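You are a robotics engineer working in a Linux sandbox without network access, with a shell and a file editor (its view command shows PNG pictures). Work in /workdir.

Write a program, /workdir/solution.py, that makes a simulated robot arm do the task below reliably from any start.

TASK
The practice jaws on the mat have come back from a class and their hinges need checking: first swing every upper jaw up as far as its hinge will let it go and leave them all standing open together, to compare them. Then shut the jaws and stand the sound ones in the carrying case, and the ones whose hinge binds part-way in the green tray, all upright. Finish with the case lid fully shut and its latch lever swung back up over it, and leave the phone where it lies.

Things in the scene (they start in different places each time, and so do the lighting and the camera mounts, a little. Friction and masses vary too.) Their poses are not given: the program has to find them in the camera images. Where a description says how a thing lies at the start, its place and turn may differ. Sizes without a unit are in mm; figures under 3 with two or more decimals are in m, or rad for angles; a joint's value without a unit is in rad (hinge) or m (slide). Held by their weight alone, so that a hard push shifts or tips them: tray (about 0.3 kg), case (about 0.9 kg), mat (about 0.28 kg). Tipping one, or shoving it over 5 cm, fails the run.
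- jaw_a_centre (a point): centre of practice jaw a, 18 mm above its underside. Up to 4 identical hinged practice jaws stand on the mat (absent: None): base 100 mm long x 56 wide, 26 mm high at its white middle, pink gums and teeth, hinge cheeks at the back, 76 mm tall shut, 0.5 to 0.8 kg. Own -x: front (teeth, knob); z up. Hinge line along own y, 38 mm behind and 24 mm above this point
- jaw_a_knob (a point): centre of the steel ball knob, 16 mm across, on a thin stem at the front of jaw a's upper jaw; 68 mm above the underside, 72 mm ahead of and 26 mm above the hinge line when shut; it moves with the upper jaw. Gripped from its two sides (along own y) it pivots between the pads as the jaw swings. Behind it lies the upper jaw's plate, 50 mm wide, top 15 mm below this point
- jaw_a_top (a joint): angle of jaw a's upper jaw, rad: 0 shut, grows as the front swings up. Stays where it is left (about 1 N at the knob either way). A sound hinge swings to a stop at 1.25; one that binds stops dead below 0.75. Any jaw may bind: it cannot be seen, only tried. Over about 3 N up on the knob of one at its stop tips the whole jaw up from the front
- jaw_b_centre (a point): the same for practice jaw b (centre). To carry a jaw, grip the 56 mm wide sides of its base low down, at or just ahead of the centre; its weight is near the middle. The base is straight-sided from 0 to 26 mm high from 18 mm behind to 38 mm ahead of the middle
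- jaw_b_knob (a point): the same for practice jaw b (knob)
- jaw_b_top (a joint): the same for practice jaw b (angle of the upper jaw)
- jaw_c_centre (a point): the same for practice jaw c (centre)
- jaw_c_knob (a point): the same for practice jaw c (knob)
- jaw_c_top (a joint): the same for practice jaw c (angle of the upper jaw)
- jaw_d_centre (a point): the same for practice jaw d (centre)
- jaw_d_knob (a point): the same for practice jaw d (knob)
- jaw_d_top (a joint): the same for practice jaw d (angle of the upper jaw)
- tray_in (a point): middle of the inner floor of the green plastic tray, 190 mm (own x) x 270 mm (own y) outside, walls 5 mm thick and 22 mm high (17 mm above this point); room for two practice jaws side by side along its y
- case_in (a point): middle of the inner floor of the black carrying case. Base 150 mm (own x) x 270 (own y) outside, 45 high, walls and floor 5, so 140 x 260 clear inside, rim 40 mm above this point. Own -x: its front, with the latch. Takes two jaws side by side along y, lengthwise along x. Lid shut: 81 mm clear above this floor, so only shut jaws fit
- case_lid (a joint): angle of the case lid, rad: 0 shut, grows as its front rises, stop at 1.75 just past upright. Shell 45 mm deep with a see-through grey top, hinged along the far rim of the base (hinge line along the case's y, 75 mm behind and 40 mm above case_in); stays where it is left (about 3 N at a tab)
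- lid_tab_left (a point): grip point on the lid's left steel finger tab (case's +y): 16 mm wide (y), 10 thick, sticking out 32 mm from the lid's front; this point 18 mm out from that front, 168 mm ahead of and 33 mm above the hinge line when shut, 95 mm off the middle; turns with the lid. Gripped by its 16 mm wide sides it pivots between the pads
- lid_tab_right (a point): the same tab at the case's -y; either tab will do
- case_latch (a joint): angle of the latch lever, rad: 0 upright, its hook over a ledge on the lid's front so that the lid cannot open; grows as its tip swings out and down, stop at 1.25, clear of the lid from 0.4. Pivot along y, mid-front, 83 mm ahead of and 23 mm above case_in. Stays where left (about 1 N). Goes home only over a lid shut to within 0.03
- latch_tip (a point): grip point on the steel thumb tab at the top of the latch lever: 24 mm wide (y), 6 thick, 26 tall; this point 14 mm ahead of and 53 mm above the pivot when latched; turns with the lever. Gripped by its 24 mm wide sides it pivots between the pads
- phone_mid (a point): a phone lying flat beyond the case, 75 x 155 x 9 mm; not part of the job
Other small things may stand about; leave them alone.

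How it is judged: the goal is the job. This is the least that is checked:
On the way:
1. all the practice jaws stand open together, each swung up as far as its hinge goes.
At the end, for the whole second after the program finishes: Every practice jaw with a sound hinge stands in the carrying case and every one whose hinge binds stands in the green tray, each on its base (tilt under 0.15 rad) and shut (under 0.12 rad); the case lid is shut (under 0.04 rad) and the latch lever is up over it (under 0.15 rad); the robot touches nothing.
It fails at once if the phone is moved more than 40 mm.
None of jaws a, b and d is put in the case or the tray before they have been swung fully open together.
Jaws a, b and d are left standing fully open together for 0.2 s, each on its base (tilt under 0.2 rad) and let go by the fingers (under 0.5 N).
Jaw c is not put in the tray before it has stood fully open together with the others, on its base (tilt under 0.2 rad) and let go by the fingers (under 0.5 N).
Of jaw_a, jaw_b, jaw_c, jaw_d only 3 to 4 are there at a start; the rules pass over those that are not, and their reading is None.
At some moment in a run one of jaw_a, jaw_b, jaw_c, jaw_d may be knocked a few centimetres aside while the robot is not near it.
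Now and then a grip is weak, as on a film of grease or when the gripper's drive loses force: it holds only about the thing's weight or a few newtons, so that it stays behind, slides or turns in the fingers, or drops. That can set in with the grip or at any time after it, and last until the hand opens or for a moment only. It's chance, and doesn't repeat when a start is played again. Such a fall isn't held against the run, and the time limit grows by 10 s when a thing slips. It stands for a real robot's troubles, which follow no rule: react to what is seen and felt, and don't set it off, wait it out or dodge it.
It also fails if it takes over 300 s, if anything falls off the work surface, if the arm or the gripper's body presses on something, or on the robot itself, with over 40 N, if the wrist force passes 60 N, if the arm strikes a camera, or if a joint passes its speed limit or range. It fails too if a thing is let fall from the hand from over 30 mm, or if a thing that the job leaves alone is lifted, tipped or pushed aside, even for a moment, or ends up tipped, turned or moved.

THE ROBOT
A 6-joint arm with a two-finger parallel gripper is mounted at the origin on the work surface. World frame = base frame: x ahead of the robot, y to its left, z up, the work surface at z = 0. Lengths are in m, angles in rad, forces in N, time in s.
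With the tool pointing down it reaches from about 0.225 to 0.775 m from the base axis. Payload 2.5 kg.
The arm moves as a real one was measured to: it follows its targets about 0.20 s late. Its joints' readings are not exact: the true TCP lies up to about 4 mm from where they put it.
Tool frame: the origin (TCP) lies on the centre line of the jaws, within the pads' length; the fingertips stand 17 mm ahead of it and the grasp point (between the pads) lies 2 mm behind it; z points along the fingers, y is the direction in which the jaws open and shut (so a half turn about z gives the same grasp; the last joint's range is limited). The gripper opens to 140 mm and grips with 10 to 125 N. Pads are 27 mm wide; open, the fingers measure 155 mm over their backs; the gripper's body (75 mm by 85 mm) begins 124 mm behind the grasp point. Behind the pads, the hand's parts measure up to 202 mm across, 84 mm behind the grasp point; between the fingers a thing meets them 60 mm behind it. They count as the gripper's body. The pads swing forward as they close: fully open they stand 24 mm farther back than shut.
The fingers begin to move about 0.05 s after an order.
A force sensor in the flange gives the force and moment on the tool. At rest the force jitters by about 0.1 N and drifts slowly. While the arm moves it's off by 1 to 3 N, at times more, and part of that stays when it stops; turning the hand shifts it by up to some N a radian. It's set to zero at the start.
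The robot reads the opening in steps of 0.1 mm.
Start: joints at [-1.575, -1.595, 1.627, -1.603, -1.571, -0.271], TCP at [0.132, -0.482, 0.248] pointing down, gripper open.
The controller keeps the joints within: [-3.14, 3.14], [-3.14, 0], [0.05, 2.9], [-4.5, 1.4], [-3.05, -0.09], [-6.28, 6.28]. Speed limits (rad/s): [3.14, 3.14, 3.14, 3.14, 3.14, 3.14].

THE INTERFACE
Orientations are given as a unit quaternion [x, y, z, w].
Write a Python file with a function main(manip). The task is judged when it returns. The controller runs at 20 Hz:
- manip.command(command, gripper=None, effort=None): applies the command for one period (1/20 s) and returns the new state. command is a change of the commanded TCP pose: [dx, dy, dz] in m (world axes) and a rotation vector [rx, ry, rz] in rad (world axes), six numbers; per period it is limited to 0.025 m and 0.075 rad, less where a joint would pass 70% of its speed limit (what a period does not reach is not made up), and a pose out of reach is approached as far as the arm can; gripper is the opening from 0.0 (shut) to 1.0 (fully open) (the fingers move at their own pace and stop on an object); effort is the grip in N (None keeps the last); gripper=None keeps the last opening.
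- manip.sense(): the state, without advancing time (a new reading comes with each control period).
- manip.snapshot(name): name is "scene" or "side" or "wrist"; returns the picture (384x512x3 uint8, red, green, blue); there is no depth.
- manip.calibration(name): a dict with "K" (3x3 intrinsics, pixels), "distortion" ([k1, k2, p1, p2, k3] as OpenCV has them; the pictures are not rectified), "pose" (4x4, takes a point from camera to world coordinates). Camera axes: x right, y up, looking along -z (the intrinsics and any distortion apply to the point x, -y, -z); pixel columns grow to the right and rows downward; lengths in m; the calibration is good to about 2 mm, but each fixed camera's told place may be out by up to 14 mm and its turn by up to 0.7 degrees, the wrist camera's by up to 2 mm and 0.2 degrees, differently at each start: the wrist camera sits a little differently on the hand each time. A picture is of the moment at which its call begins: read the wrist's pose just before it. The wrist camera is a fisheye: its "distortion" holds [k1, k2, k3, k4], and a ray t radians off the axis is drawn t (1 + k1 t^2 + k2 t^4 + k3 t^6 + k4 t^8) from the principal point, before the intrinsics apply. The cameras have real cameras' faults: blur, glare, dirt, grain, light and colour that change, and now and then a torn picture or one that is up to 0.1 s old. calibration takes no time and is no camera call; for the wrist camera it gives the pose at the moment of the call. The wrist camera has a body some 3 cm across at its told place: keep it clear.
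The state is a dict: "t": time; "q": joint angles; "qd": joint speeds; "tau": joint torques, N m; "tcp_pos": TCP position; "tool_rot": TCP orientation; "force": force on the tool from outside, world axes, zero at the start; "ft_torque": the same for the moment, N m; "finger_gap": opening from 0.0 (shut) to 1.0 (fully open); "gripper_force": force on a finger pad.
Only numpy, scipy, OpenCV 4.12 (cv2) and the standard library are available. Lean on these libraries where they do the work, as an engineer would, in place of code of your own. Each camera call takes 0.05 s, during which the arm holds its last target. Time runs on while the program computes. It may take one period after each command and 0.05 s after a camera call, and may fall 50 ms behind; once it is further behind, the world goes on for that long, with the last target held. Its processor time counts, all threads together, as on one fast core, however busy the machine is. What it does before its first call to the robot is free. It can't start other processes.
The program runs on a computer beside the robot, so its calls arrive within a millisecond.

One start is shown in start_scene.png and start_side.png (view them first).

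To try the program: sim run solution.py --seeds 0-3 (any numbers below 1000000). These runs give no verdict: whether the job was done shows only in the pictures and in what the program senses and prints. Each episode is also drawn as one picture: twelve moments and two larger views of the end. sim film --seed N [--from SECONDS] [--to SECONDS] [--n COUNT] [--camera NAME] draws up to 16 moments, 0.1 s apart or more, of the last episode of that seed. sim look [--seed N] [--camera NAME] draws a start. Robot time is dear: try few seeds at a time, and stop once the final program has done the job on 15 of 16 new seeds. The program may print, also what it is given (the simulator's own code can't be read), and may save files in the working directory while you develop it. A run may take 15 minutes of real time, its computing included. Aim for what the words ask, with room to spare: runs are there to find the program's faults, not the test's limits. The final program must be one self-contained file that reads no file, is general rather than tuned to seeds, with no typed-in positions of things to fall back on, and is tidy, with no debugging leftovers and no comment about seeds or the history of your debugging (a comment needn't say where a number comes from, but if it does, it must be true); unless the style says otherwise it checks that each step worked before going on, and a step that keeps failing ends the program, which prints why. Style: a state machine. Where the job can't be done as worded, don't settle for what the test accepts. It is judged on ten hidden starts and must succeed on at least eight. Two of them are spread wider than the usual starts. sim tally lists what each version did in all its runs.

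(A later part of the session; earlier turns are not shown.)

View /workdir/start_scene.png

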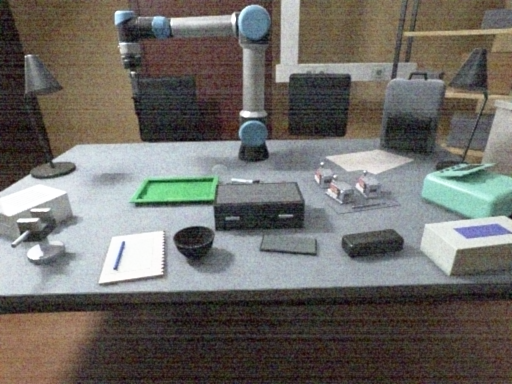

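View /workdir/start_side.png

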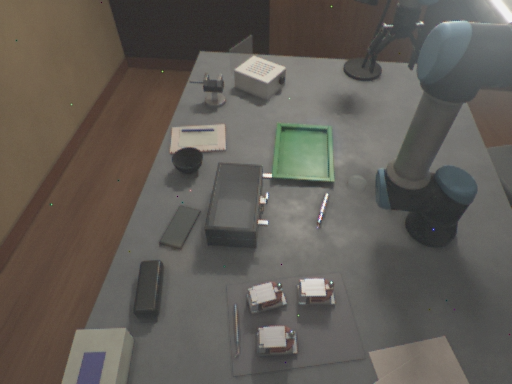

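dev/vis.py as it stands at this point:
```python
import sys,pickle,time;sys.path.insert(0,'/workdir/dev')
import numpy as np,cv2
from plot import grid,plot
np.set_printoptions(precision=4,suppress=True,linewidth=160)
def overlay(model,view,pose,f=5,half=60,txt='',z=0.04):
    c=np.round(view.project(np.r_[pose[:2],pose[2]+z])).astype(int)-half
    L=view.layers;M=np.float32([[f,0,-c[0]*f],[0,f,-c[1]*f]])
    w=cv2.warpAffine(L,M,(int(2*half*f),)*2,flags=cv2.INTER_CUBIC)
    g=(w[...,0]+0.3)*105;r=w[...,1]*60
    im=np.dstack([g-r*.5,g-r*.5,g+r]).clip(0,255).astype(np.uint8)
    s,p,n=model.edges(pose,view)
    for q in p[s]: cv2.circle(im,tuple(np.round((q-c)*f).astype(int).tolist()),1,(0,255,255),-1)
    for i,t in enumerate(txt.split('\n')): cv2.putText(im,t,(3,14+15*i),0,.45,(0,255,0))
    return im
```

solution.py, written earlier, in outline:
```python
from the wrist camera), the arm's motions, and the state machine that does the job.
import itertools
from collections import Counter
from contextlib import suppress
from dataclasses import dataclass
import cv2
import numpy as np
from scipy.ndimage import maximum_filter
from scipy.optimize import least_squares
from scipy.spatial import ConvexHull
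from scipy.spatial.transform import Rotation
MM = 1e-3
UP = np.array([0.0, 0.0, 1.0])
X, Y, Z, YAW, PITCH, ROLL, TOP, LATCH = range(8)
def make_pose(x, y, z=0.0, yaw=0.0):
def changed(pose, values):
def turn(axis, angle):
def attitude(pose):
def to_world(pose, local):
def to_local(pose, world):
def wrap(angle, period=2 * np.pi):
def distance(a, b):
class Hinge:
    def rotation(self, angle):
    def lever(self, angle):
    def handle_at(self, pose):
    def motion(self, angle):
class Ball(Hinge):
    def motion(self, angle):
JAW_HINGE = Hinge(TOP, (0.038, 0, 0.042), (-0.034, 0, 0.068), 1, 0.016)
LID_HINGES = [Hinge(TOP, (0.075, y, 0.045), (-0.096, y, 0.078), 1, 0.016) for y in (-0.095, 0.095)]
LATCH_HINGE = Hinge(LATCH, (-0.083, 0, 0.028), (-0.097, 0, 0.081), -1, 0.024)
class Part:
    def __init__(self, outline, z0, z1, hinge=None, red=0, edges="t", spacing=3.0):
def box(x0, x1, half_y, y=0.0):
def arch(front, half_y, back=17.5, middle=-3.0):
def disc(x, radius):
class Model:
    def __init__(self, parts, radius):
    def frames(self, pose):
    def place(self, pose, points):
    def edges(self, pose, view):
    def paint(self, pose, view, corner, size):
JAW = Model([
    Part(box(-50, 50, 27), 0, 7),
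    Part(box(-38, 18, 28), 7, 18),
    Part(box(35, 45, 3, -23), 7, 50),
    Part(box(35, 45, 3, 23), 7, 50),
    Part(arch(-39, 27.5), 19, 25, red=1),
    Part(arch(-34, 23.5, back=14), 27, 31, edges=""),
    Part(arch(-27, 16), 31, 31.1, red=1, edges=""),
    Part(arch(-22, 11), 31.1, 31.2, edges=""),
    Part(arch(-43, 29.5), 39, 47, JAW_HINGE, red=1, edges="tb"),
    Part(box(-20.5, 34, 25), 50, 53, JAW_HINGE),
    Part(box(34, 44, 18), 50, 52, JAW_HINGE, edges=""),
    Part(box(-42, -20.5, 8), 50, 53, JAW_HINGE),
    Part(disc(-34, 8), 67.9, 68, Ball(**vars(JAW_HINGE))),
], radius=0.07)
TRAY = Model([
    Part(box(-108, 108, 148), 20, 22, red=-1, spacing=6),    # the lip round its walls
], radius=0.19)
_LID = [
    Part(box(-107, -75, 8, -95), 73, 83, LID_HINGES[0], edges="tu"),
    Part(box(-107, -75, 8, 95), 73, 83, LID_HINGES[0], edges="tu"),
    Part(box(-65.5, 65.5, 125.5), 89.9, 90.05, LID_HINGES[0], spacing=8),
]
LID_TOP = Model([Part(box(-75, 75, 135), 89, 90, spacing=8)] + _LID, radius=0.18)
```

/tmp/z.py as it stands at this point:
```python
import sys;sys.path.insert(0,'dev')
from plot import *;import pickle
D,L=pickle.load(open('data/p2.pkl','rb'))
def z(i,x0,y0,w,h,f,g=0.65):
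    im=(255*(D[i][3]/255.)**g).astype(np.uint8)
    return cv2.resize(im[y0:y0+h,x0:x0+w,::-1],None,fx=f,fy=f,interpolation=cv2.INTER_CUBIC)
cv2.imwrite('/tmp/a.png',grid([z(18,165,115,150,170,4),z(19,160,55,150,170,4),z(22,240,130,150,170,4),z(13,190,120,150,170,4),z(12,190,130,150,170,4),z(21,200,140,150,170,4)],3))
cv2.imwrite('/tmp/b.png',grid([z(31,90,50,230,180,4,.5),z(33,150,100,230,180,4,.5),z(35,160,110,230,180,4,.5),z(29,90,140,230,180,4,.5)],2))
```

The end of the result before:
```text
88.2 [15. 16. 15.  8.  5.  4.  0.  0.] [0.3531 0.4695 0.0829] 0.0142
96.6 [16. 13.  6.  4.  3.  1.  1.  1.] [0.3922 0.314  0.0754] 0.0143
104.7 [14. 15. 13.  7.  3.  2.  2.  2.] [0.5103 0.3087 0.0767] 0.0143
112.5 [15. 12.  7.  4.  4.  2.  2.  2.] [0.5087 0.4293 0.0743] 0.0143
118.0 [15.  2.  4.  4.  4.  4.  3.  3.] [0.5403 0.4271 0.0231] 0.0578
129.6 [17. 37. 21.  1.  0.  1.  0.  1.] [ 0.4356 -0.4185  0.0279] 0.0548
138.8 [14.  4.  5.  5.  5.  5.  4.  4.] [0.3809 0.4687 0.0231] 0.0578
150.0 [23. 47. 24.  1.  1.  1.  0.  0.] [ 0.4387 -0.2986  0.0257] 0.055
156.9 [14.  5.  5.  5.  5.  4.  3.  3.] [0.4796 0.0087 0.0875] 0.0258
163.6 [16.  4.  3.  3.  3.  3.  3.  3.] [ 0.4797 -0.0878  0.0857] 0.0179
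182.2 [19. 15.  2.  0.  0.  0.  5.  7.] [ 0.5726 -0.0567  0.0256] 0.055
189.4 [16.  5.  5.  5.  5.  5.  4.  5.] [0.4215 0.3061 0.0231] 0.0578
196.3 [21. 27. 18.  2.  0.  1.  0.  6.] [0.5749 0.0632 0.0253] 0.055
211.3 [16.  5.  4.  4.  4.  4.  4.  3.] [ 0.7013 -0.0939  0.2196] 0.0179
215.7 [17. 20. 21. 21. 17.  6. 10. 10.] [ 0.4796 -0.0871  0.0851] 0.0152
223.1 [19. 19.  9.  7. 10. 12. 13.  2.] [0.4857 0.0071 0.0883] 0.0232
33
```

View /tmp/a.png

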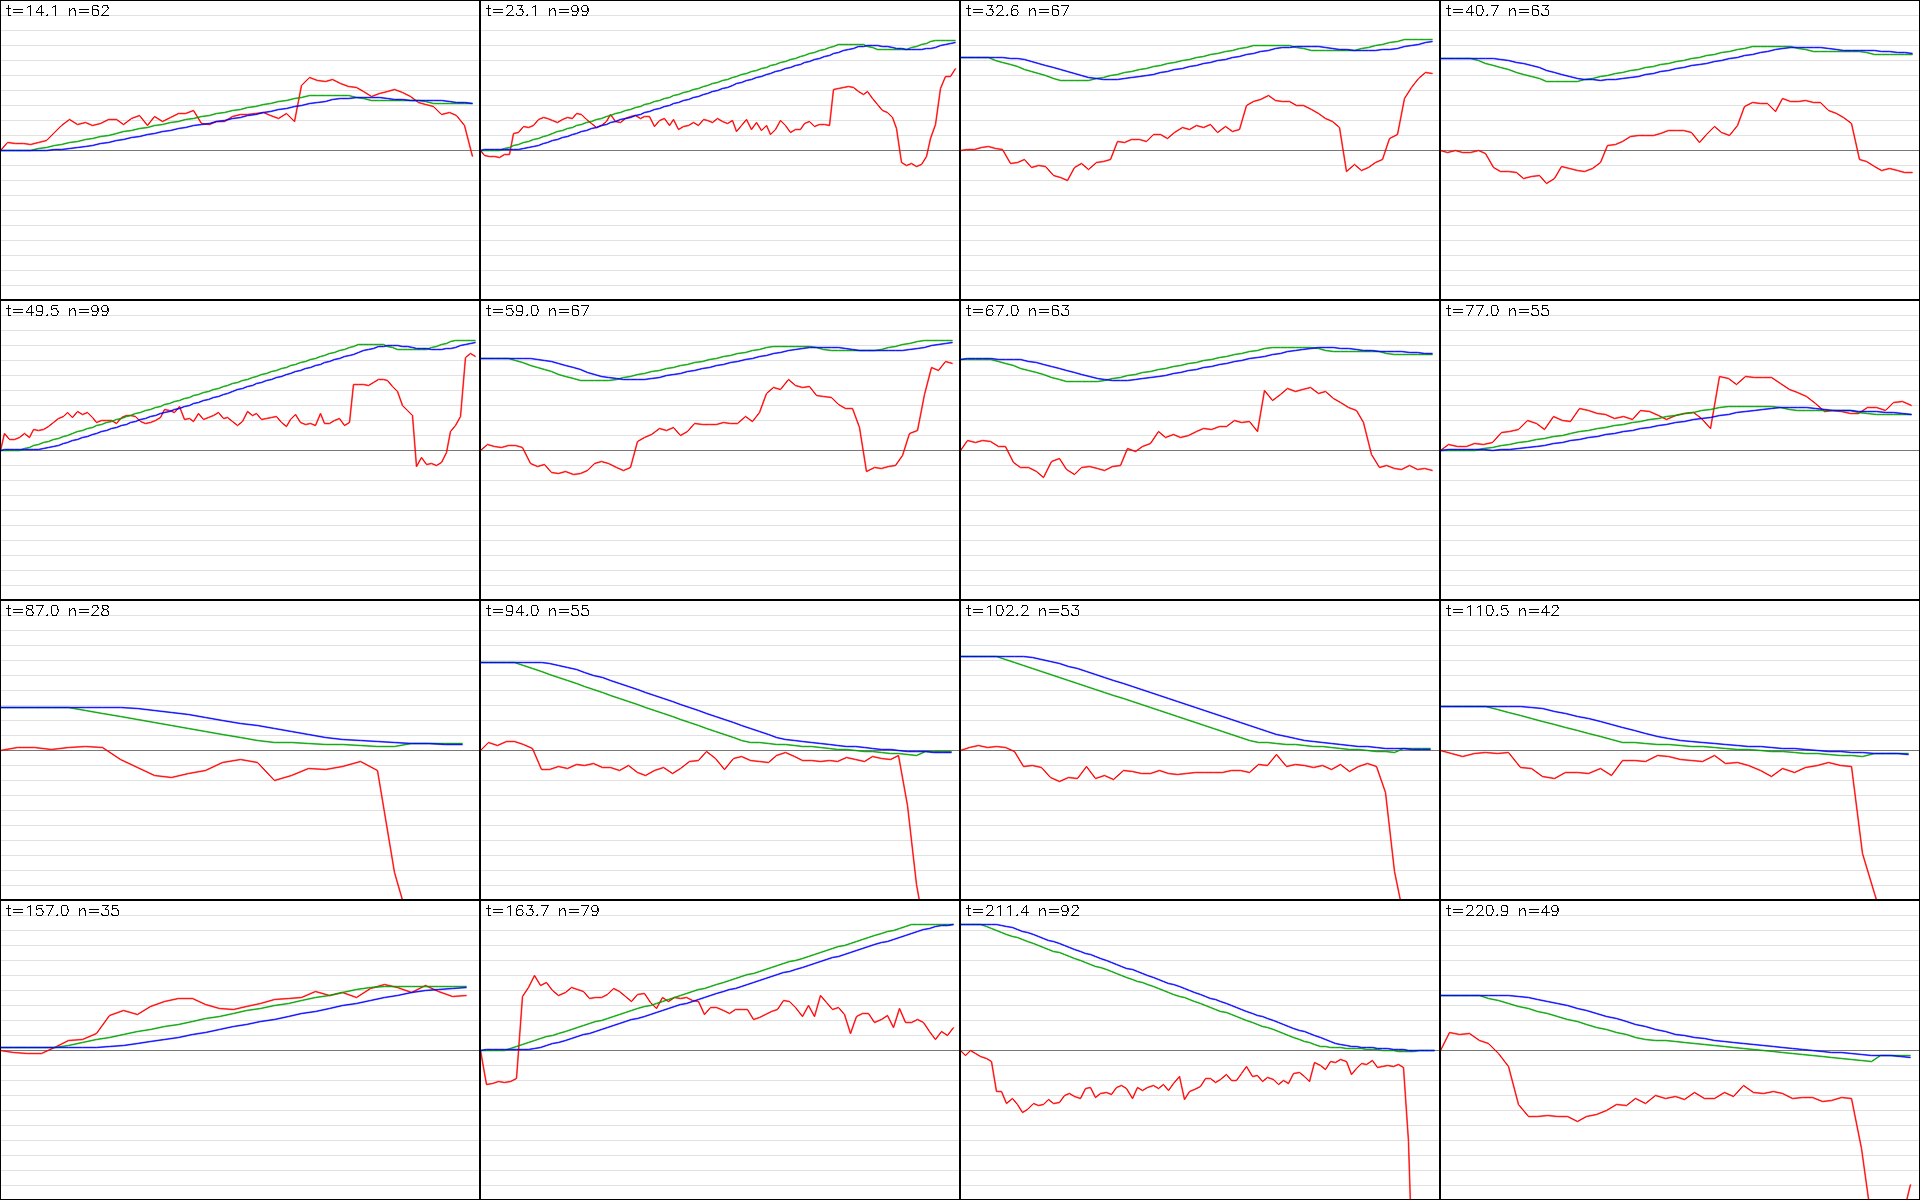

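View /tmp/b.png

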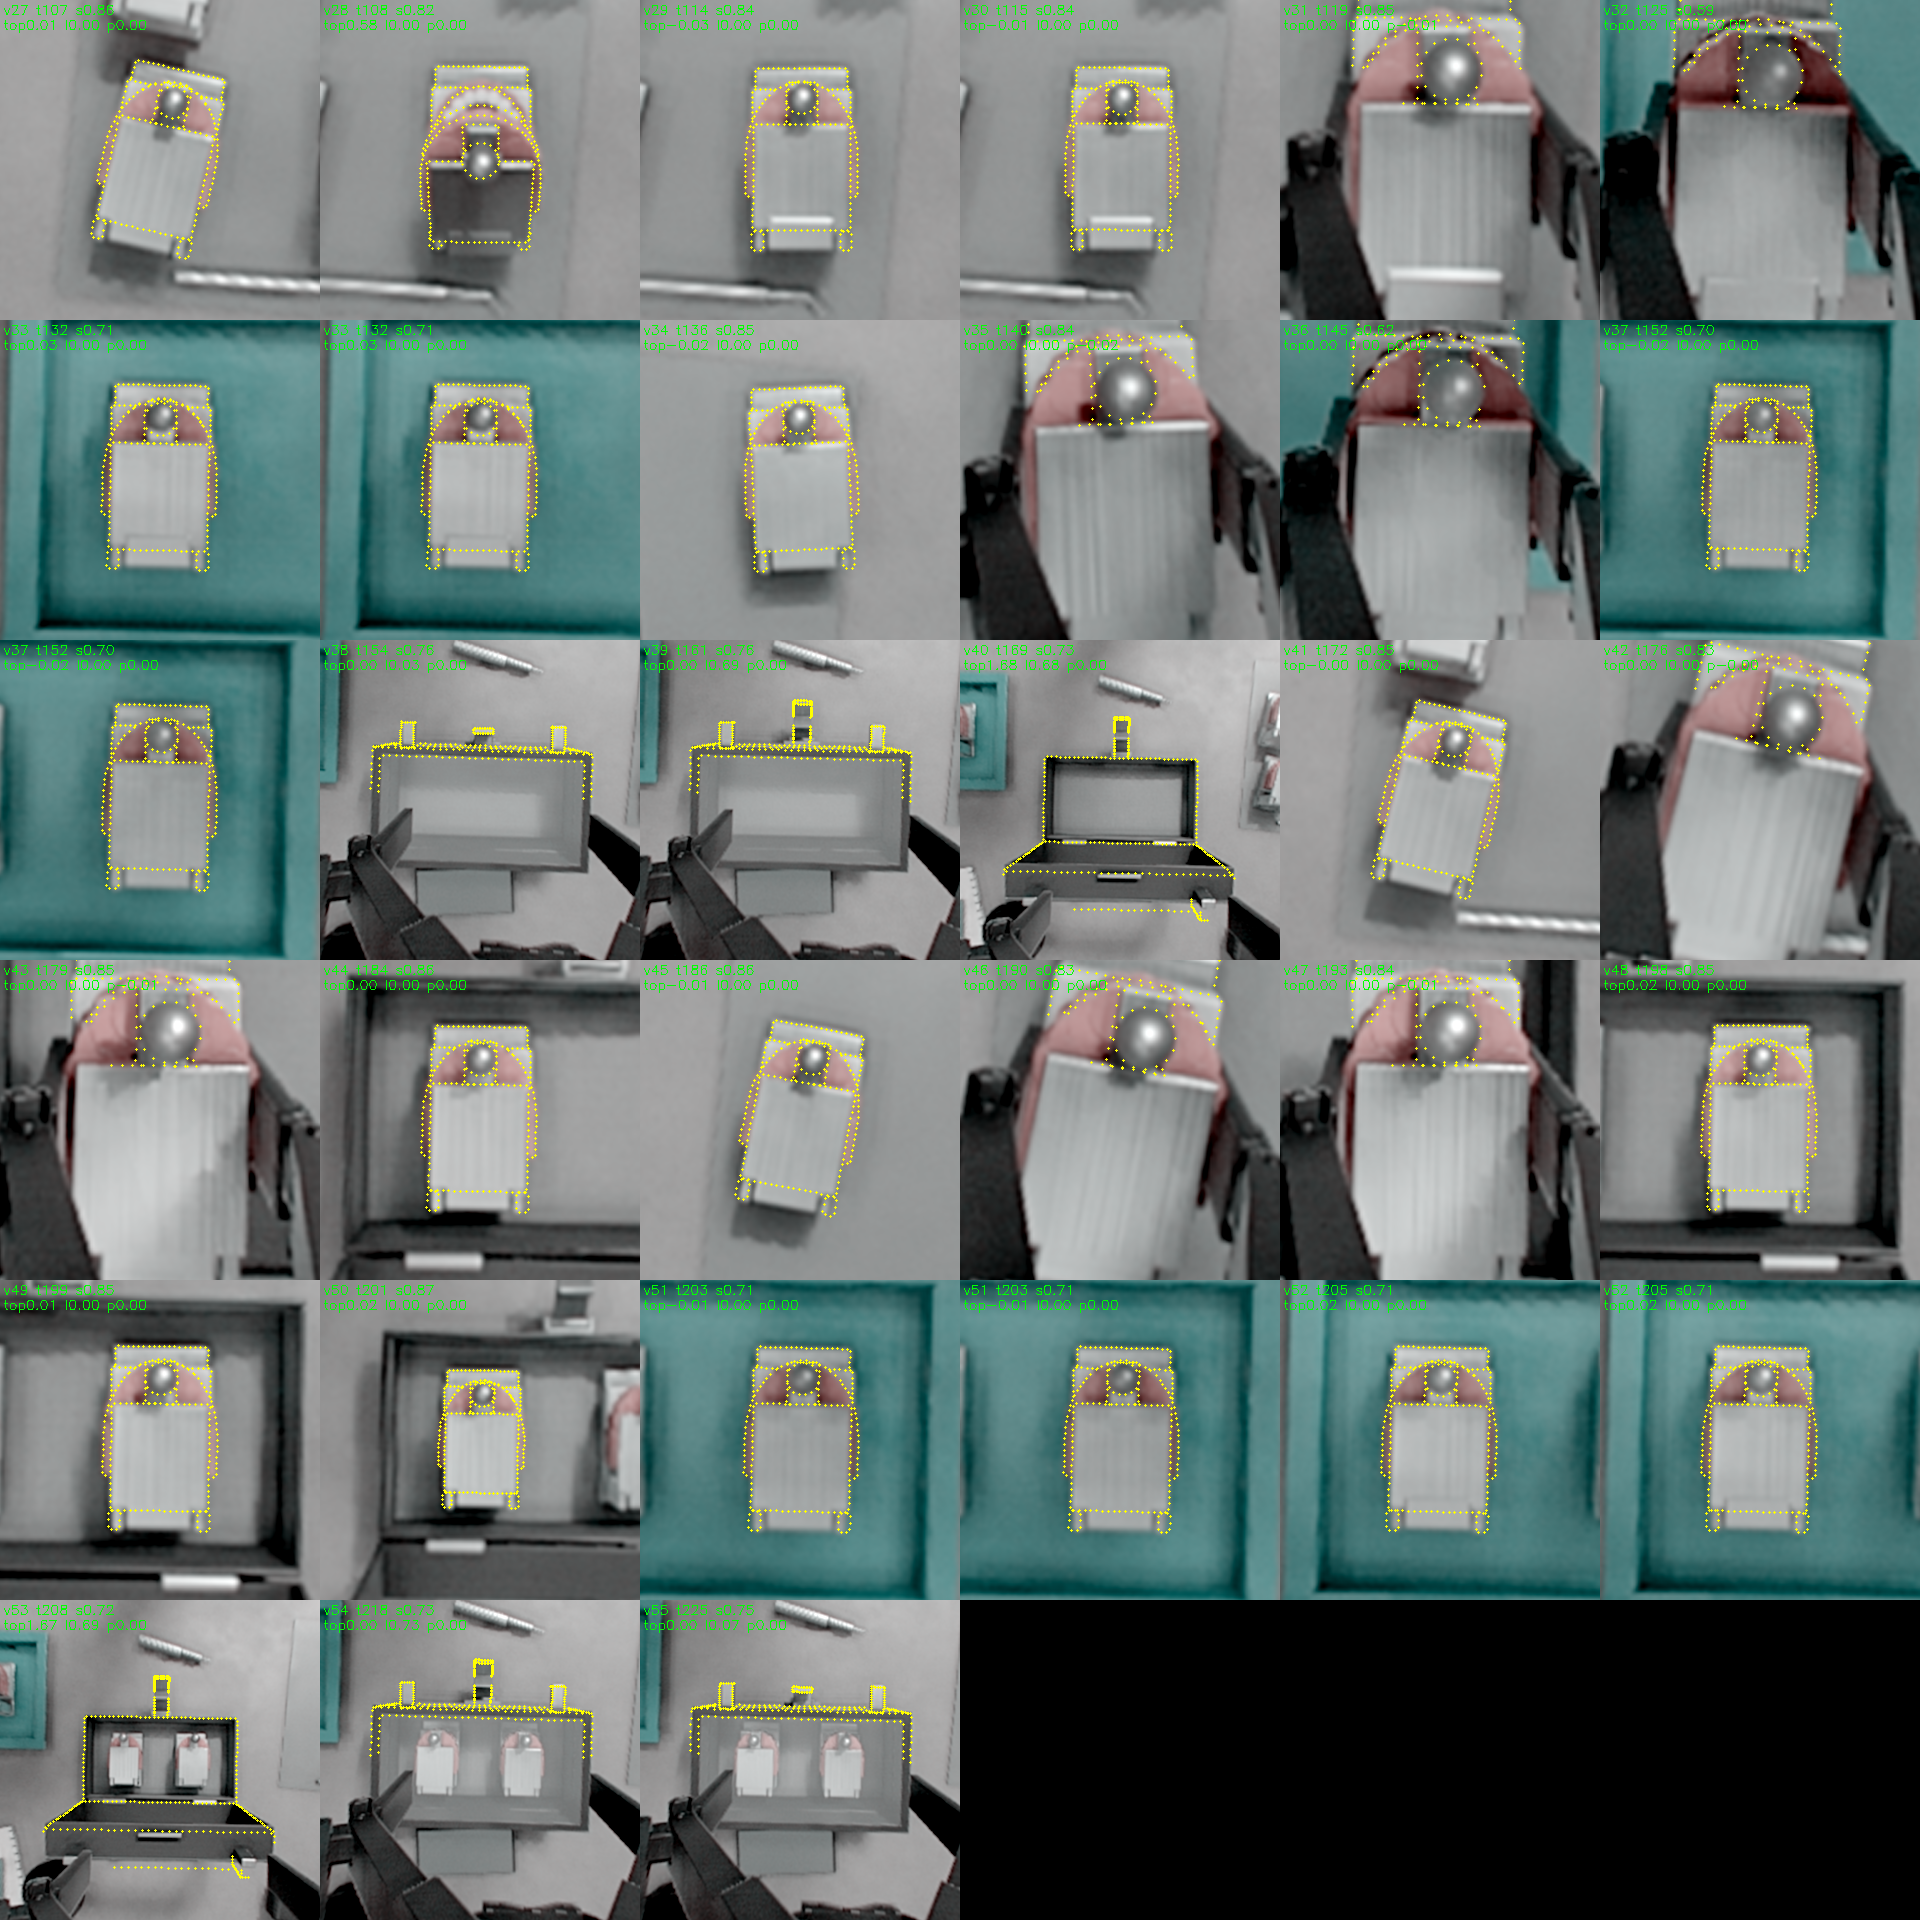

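```bash
cd /workdir; cat > /tmp/z.py <<'E'
import sys;sys.path.insert(0,'dev');sys.path.insert(0,'.')
from vis import *;import solution as S
R=pickle.load(open('data/r_060c10.pkl','rb'))
for i,n,p,s in R['fits']:
    t=R['views'][i][2]['t']
    if t<120 or n=='CASE': print(i,round(t,1),n,p[[0,1,3,6,7]],round(s,2))
F={i:p for i,n,p,s in R['fits'] if n=='CASE'}
ims=[]
for i,off,z in ((38,-.1,.08),(39,-.1,.06),(55,-.1,.08),(54,-.1,.06),(40,-.1,.05),(40,.11,.2)):
    v=S.View(*R['views'][i]);p=F[i]
    c=np.round(v.project(S.to_world(p,[off,0.04 if z>.1 else 0,z]))).astype(int);h=40 if z<.1 else 80;f=300/h;c-=h
    w=cv2.warpAffine(v.layers,np.float32([[f,0,-c[0]*f],[0,f,-c[1]*f]]),(600,600),flags=cv2.INTER_CUBIC)
    im=cv2.cvtColor(((w[...,0]+.3)*105).clip(0,255).astype(np.uint8),cv2.COLOR_GRAY2BGR)
    s,q,n=S.CASE.edges(p,v)
    for a in q[s]: cv2.circle(im,tuple(np.round((a-c)*f).astype(int).tolist()),1,(0,255,255),-1)
    ims.append(im)
cv2.imwrite('/tmp/a.png',grid(ims,3))
D,L=pickle.load(open('data/p2.pkl','rb'))
def z(im,x0,y0,w,h,f,g=0.5):
    im=(255*(im/255.)**g).astype(np.uint8)
    return cv2.resize(im[y0:y0+h,x0:x0+w,::-1],None,fx=f,fy=f,interpolation=cv2.INTER_CUBIC)
cv2.imwrite('/tmp/b.png',np.hstack([z(D[22][3],70,240,80,80,8),z(D[29][3],150,160,80,80,8),z(R['views'][36][0],380,170,80,80,8)]))
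E
python3 /tmp/z.py
```

View /tmp/a.png

View /tmp/b.png

```text
0 3.1 TRAY [ 0.4414 -0.3591 -0.0256  0.      0.    ] 0.91
1 5.5 TRAY [ 0.4451 -0.3572 -0.0265  0.      0.    ] 0.88
1 5.5 LID_TOP [ 0.5766  0.005  -0.0351  0.      0.    ] 0.8
1 5.5 JAW [ 0.5214  0.2997 -0.178   0.0069  0.    ] 0.79
2 8.0 JAW [ 0.5407  0.4285 -0.0212  0.0449  0.    ] 0.86
2 8.0 JAW [ 0.401   0.3127 -0.1935 -0.0154  0.    ] 0.85
2 8.0 JAW [ 0.4083  0.4369  0.0484 -0.0153  0.    ] 0.85
3 9.5 JAW [ 0.5399  0.4273 -0.019   0.0345  0.    ] 0.84
3 9.5 JAW [ 0.5232  0.3025 -0.1861  0.0285  0.    ] 0.84
3 9.5 JAW [ 0.4005  0.3112 -0.1897 -0.0612  0.    ] 0.84
3 9.5 JAW [ 0.4075  0.436   0.0409 -0.0766  0.    ] 0.83
4 11.1 JAW [ 0.5406  0.4281 -0.0146  0.0414  0.    ] 0.84
5 18.7 JAW [ 0.5451  0.4272 -0.0067  0.613   0.    ] 0.82
6 20.1 JAW [ 0.5224  0.3021 -0.1945  0.02    0.    ] 0.85
7 29.4 JAW [ 0.5302  0.2981 -0.1844  1.2298  0.    ] 0.79
8 30.3 JAW [ 0.5314  0.3022 -0.1732  1.2281  0.    ] 0.76
9 37.4 JAW [ 0.5399  0.3002 -0.1499  1.2211  0.    ] 0.78
10 38.2 JAW [ 0.5395  0.296  -0.1813  1.2197  0.    ] 0.78
11 45.1 JAW [ 0.5424  0.3003 -0.2293  1.2498  0.    ] 0.8
12 46.5 JAW [ 0.3997  0.3118 -0.2024 -0.0118  0.    ] 0.86
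13 55.8 JAW [ 0.4079  0.3072 -0.1915  1.2296  0.    ] 0.78
14 56.6 JAW [ 0.4092  0.311  -0.181   1.2211  0.    ] 0.77
15 63.7 JAW [ 0.4137  0.3084 -0.1825  1.2748  0.    ] 0.82
16 64.5 JAW [ 0.4183  0.3088 -0.186   1.2132  0.    ] 0.79
17 71.5 JAW [ 0.4227  0.3039 -0.2414  1.1989  0.    ] 0.78
18 72.9 JAW [ 0.3875  0.4697 -0.0024 -0.005   0.    ] 0.85
19 74.0 JAW [ 0.3877  0.4698  0.0001 -0.0174  0.    ] 0.84
20 81.2 JAW [0.3868 0.4691 0.0142 0.404  0.    ] 0.84
21 82.7 JAW [ 0.5439  0.4256 -0.0087  0.581   0.    ] 0.84
21 82.7 JAW [ 0.5425  0.2993 -0.2467  1.2619  0.    ] 0.83
21 82.7 JAW [ 0.4266  0.3053 -0.1813  1.1776  0.    ] 0.84
21 82.7 JAW [ 0.3871  0.4671 -0.0033  0.478   0.    ] 0.83
22 84.5 JAW [0.3833 0.4692 0.0167 0.5641 0.    ] 0.83
23 90.1 JAW [ 0.3849  0.4687  0.0483 -0.0128  0.    ] 0.85
24 91.7 JAW [ 0.4263  0.3071 -0.1938  1.168   0.    ] 0.78
25 98.5 JAW [ 0.4254  0.3053 -0.1901  0.0077  0.    ] 0.85
26 99.9 JAW [ 0.542   0.3005 -0.2145  1.2516  0.    ] 0.79
27 106.6 JAW [ 0.5455  0.2981 -0.2275  0.0137  0.    ] 0.86
28 108.0 JAW [ 0.5443  0.4267 -0.0091  0.5829  0.    ] 0.82
29 114.4 JAW [ 0.5445  0.427  -0.0004 -0.0299  0.    ] 0.84
30 114.9 JAW [ 0.5443  0.427  -0.0062 -0.0075  0.    ] 0.84
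31 119.0 JAW [ 0.5428  0.4253 -0.0111  0.      0.    ] 0.85
38 154.2 CASE [ 0.5782  0.0053 -0.033   0.      0.0308] 0
39 160.7 CASE [ 0.578   0.0046 -0.0249  0.      0.693 ] 0
40 169.4 CASE [ 0.5782  0.0031 -0.0192  1.6814  0.6834] 0
53 208.3 CASE [ 0.5785  0.0032 -0.0185  1.6685  0.688 ] 0
54 217.9 CASE [ 0.5784  0.0032 -0.0284  0.      0.7257] 0
55 225.1 CASE [ 0.5792  0.0025 -0.0242  0.      0.069 ] 0
```

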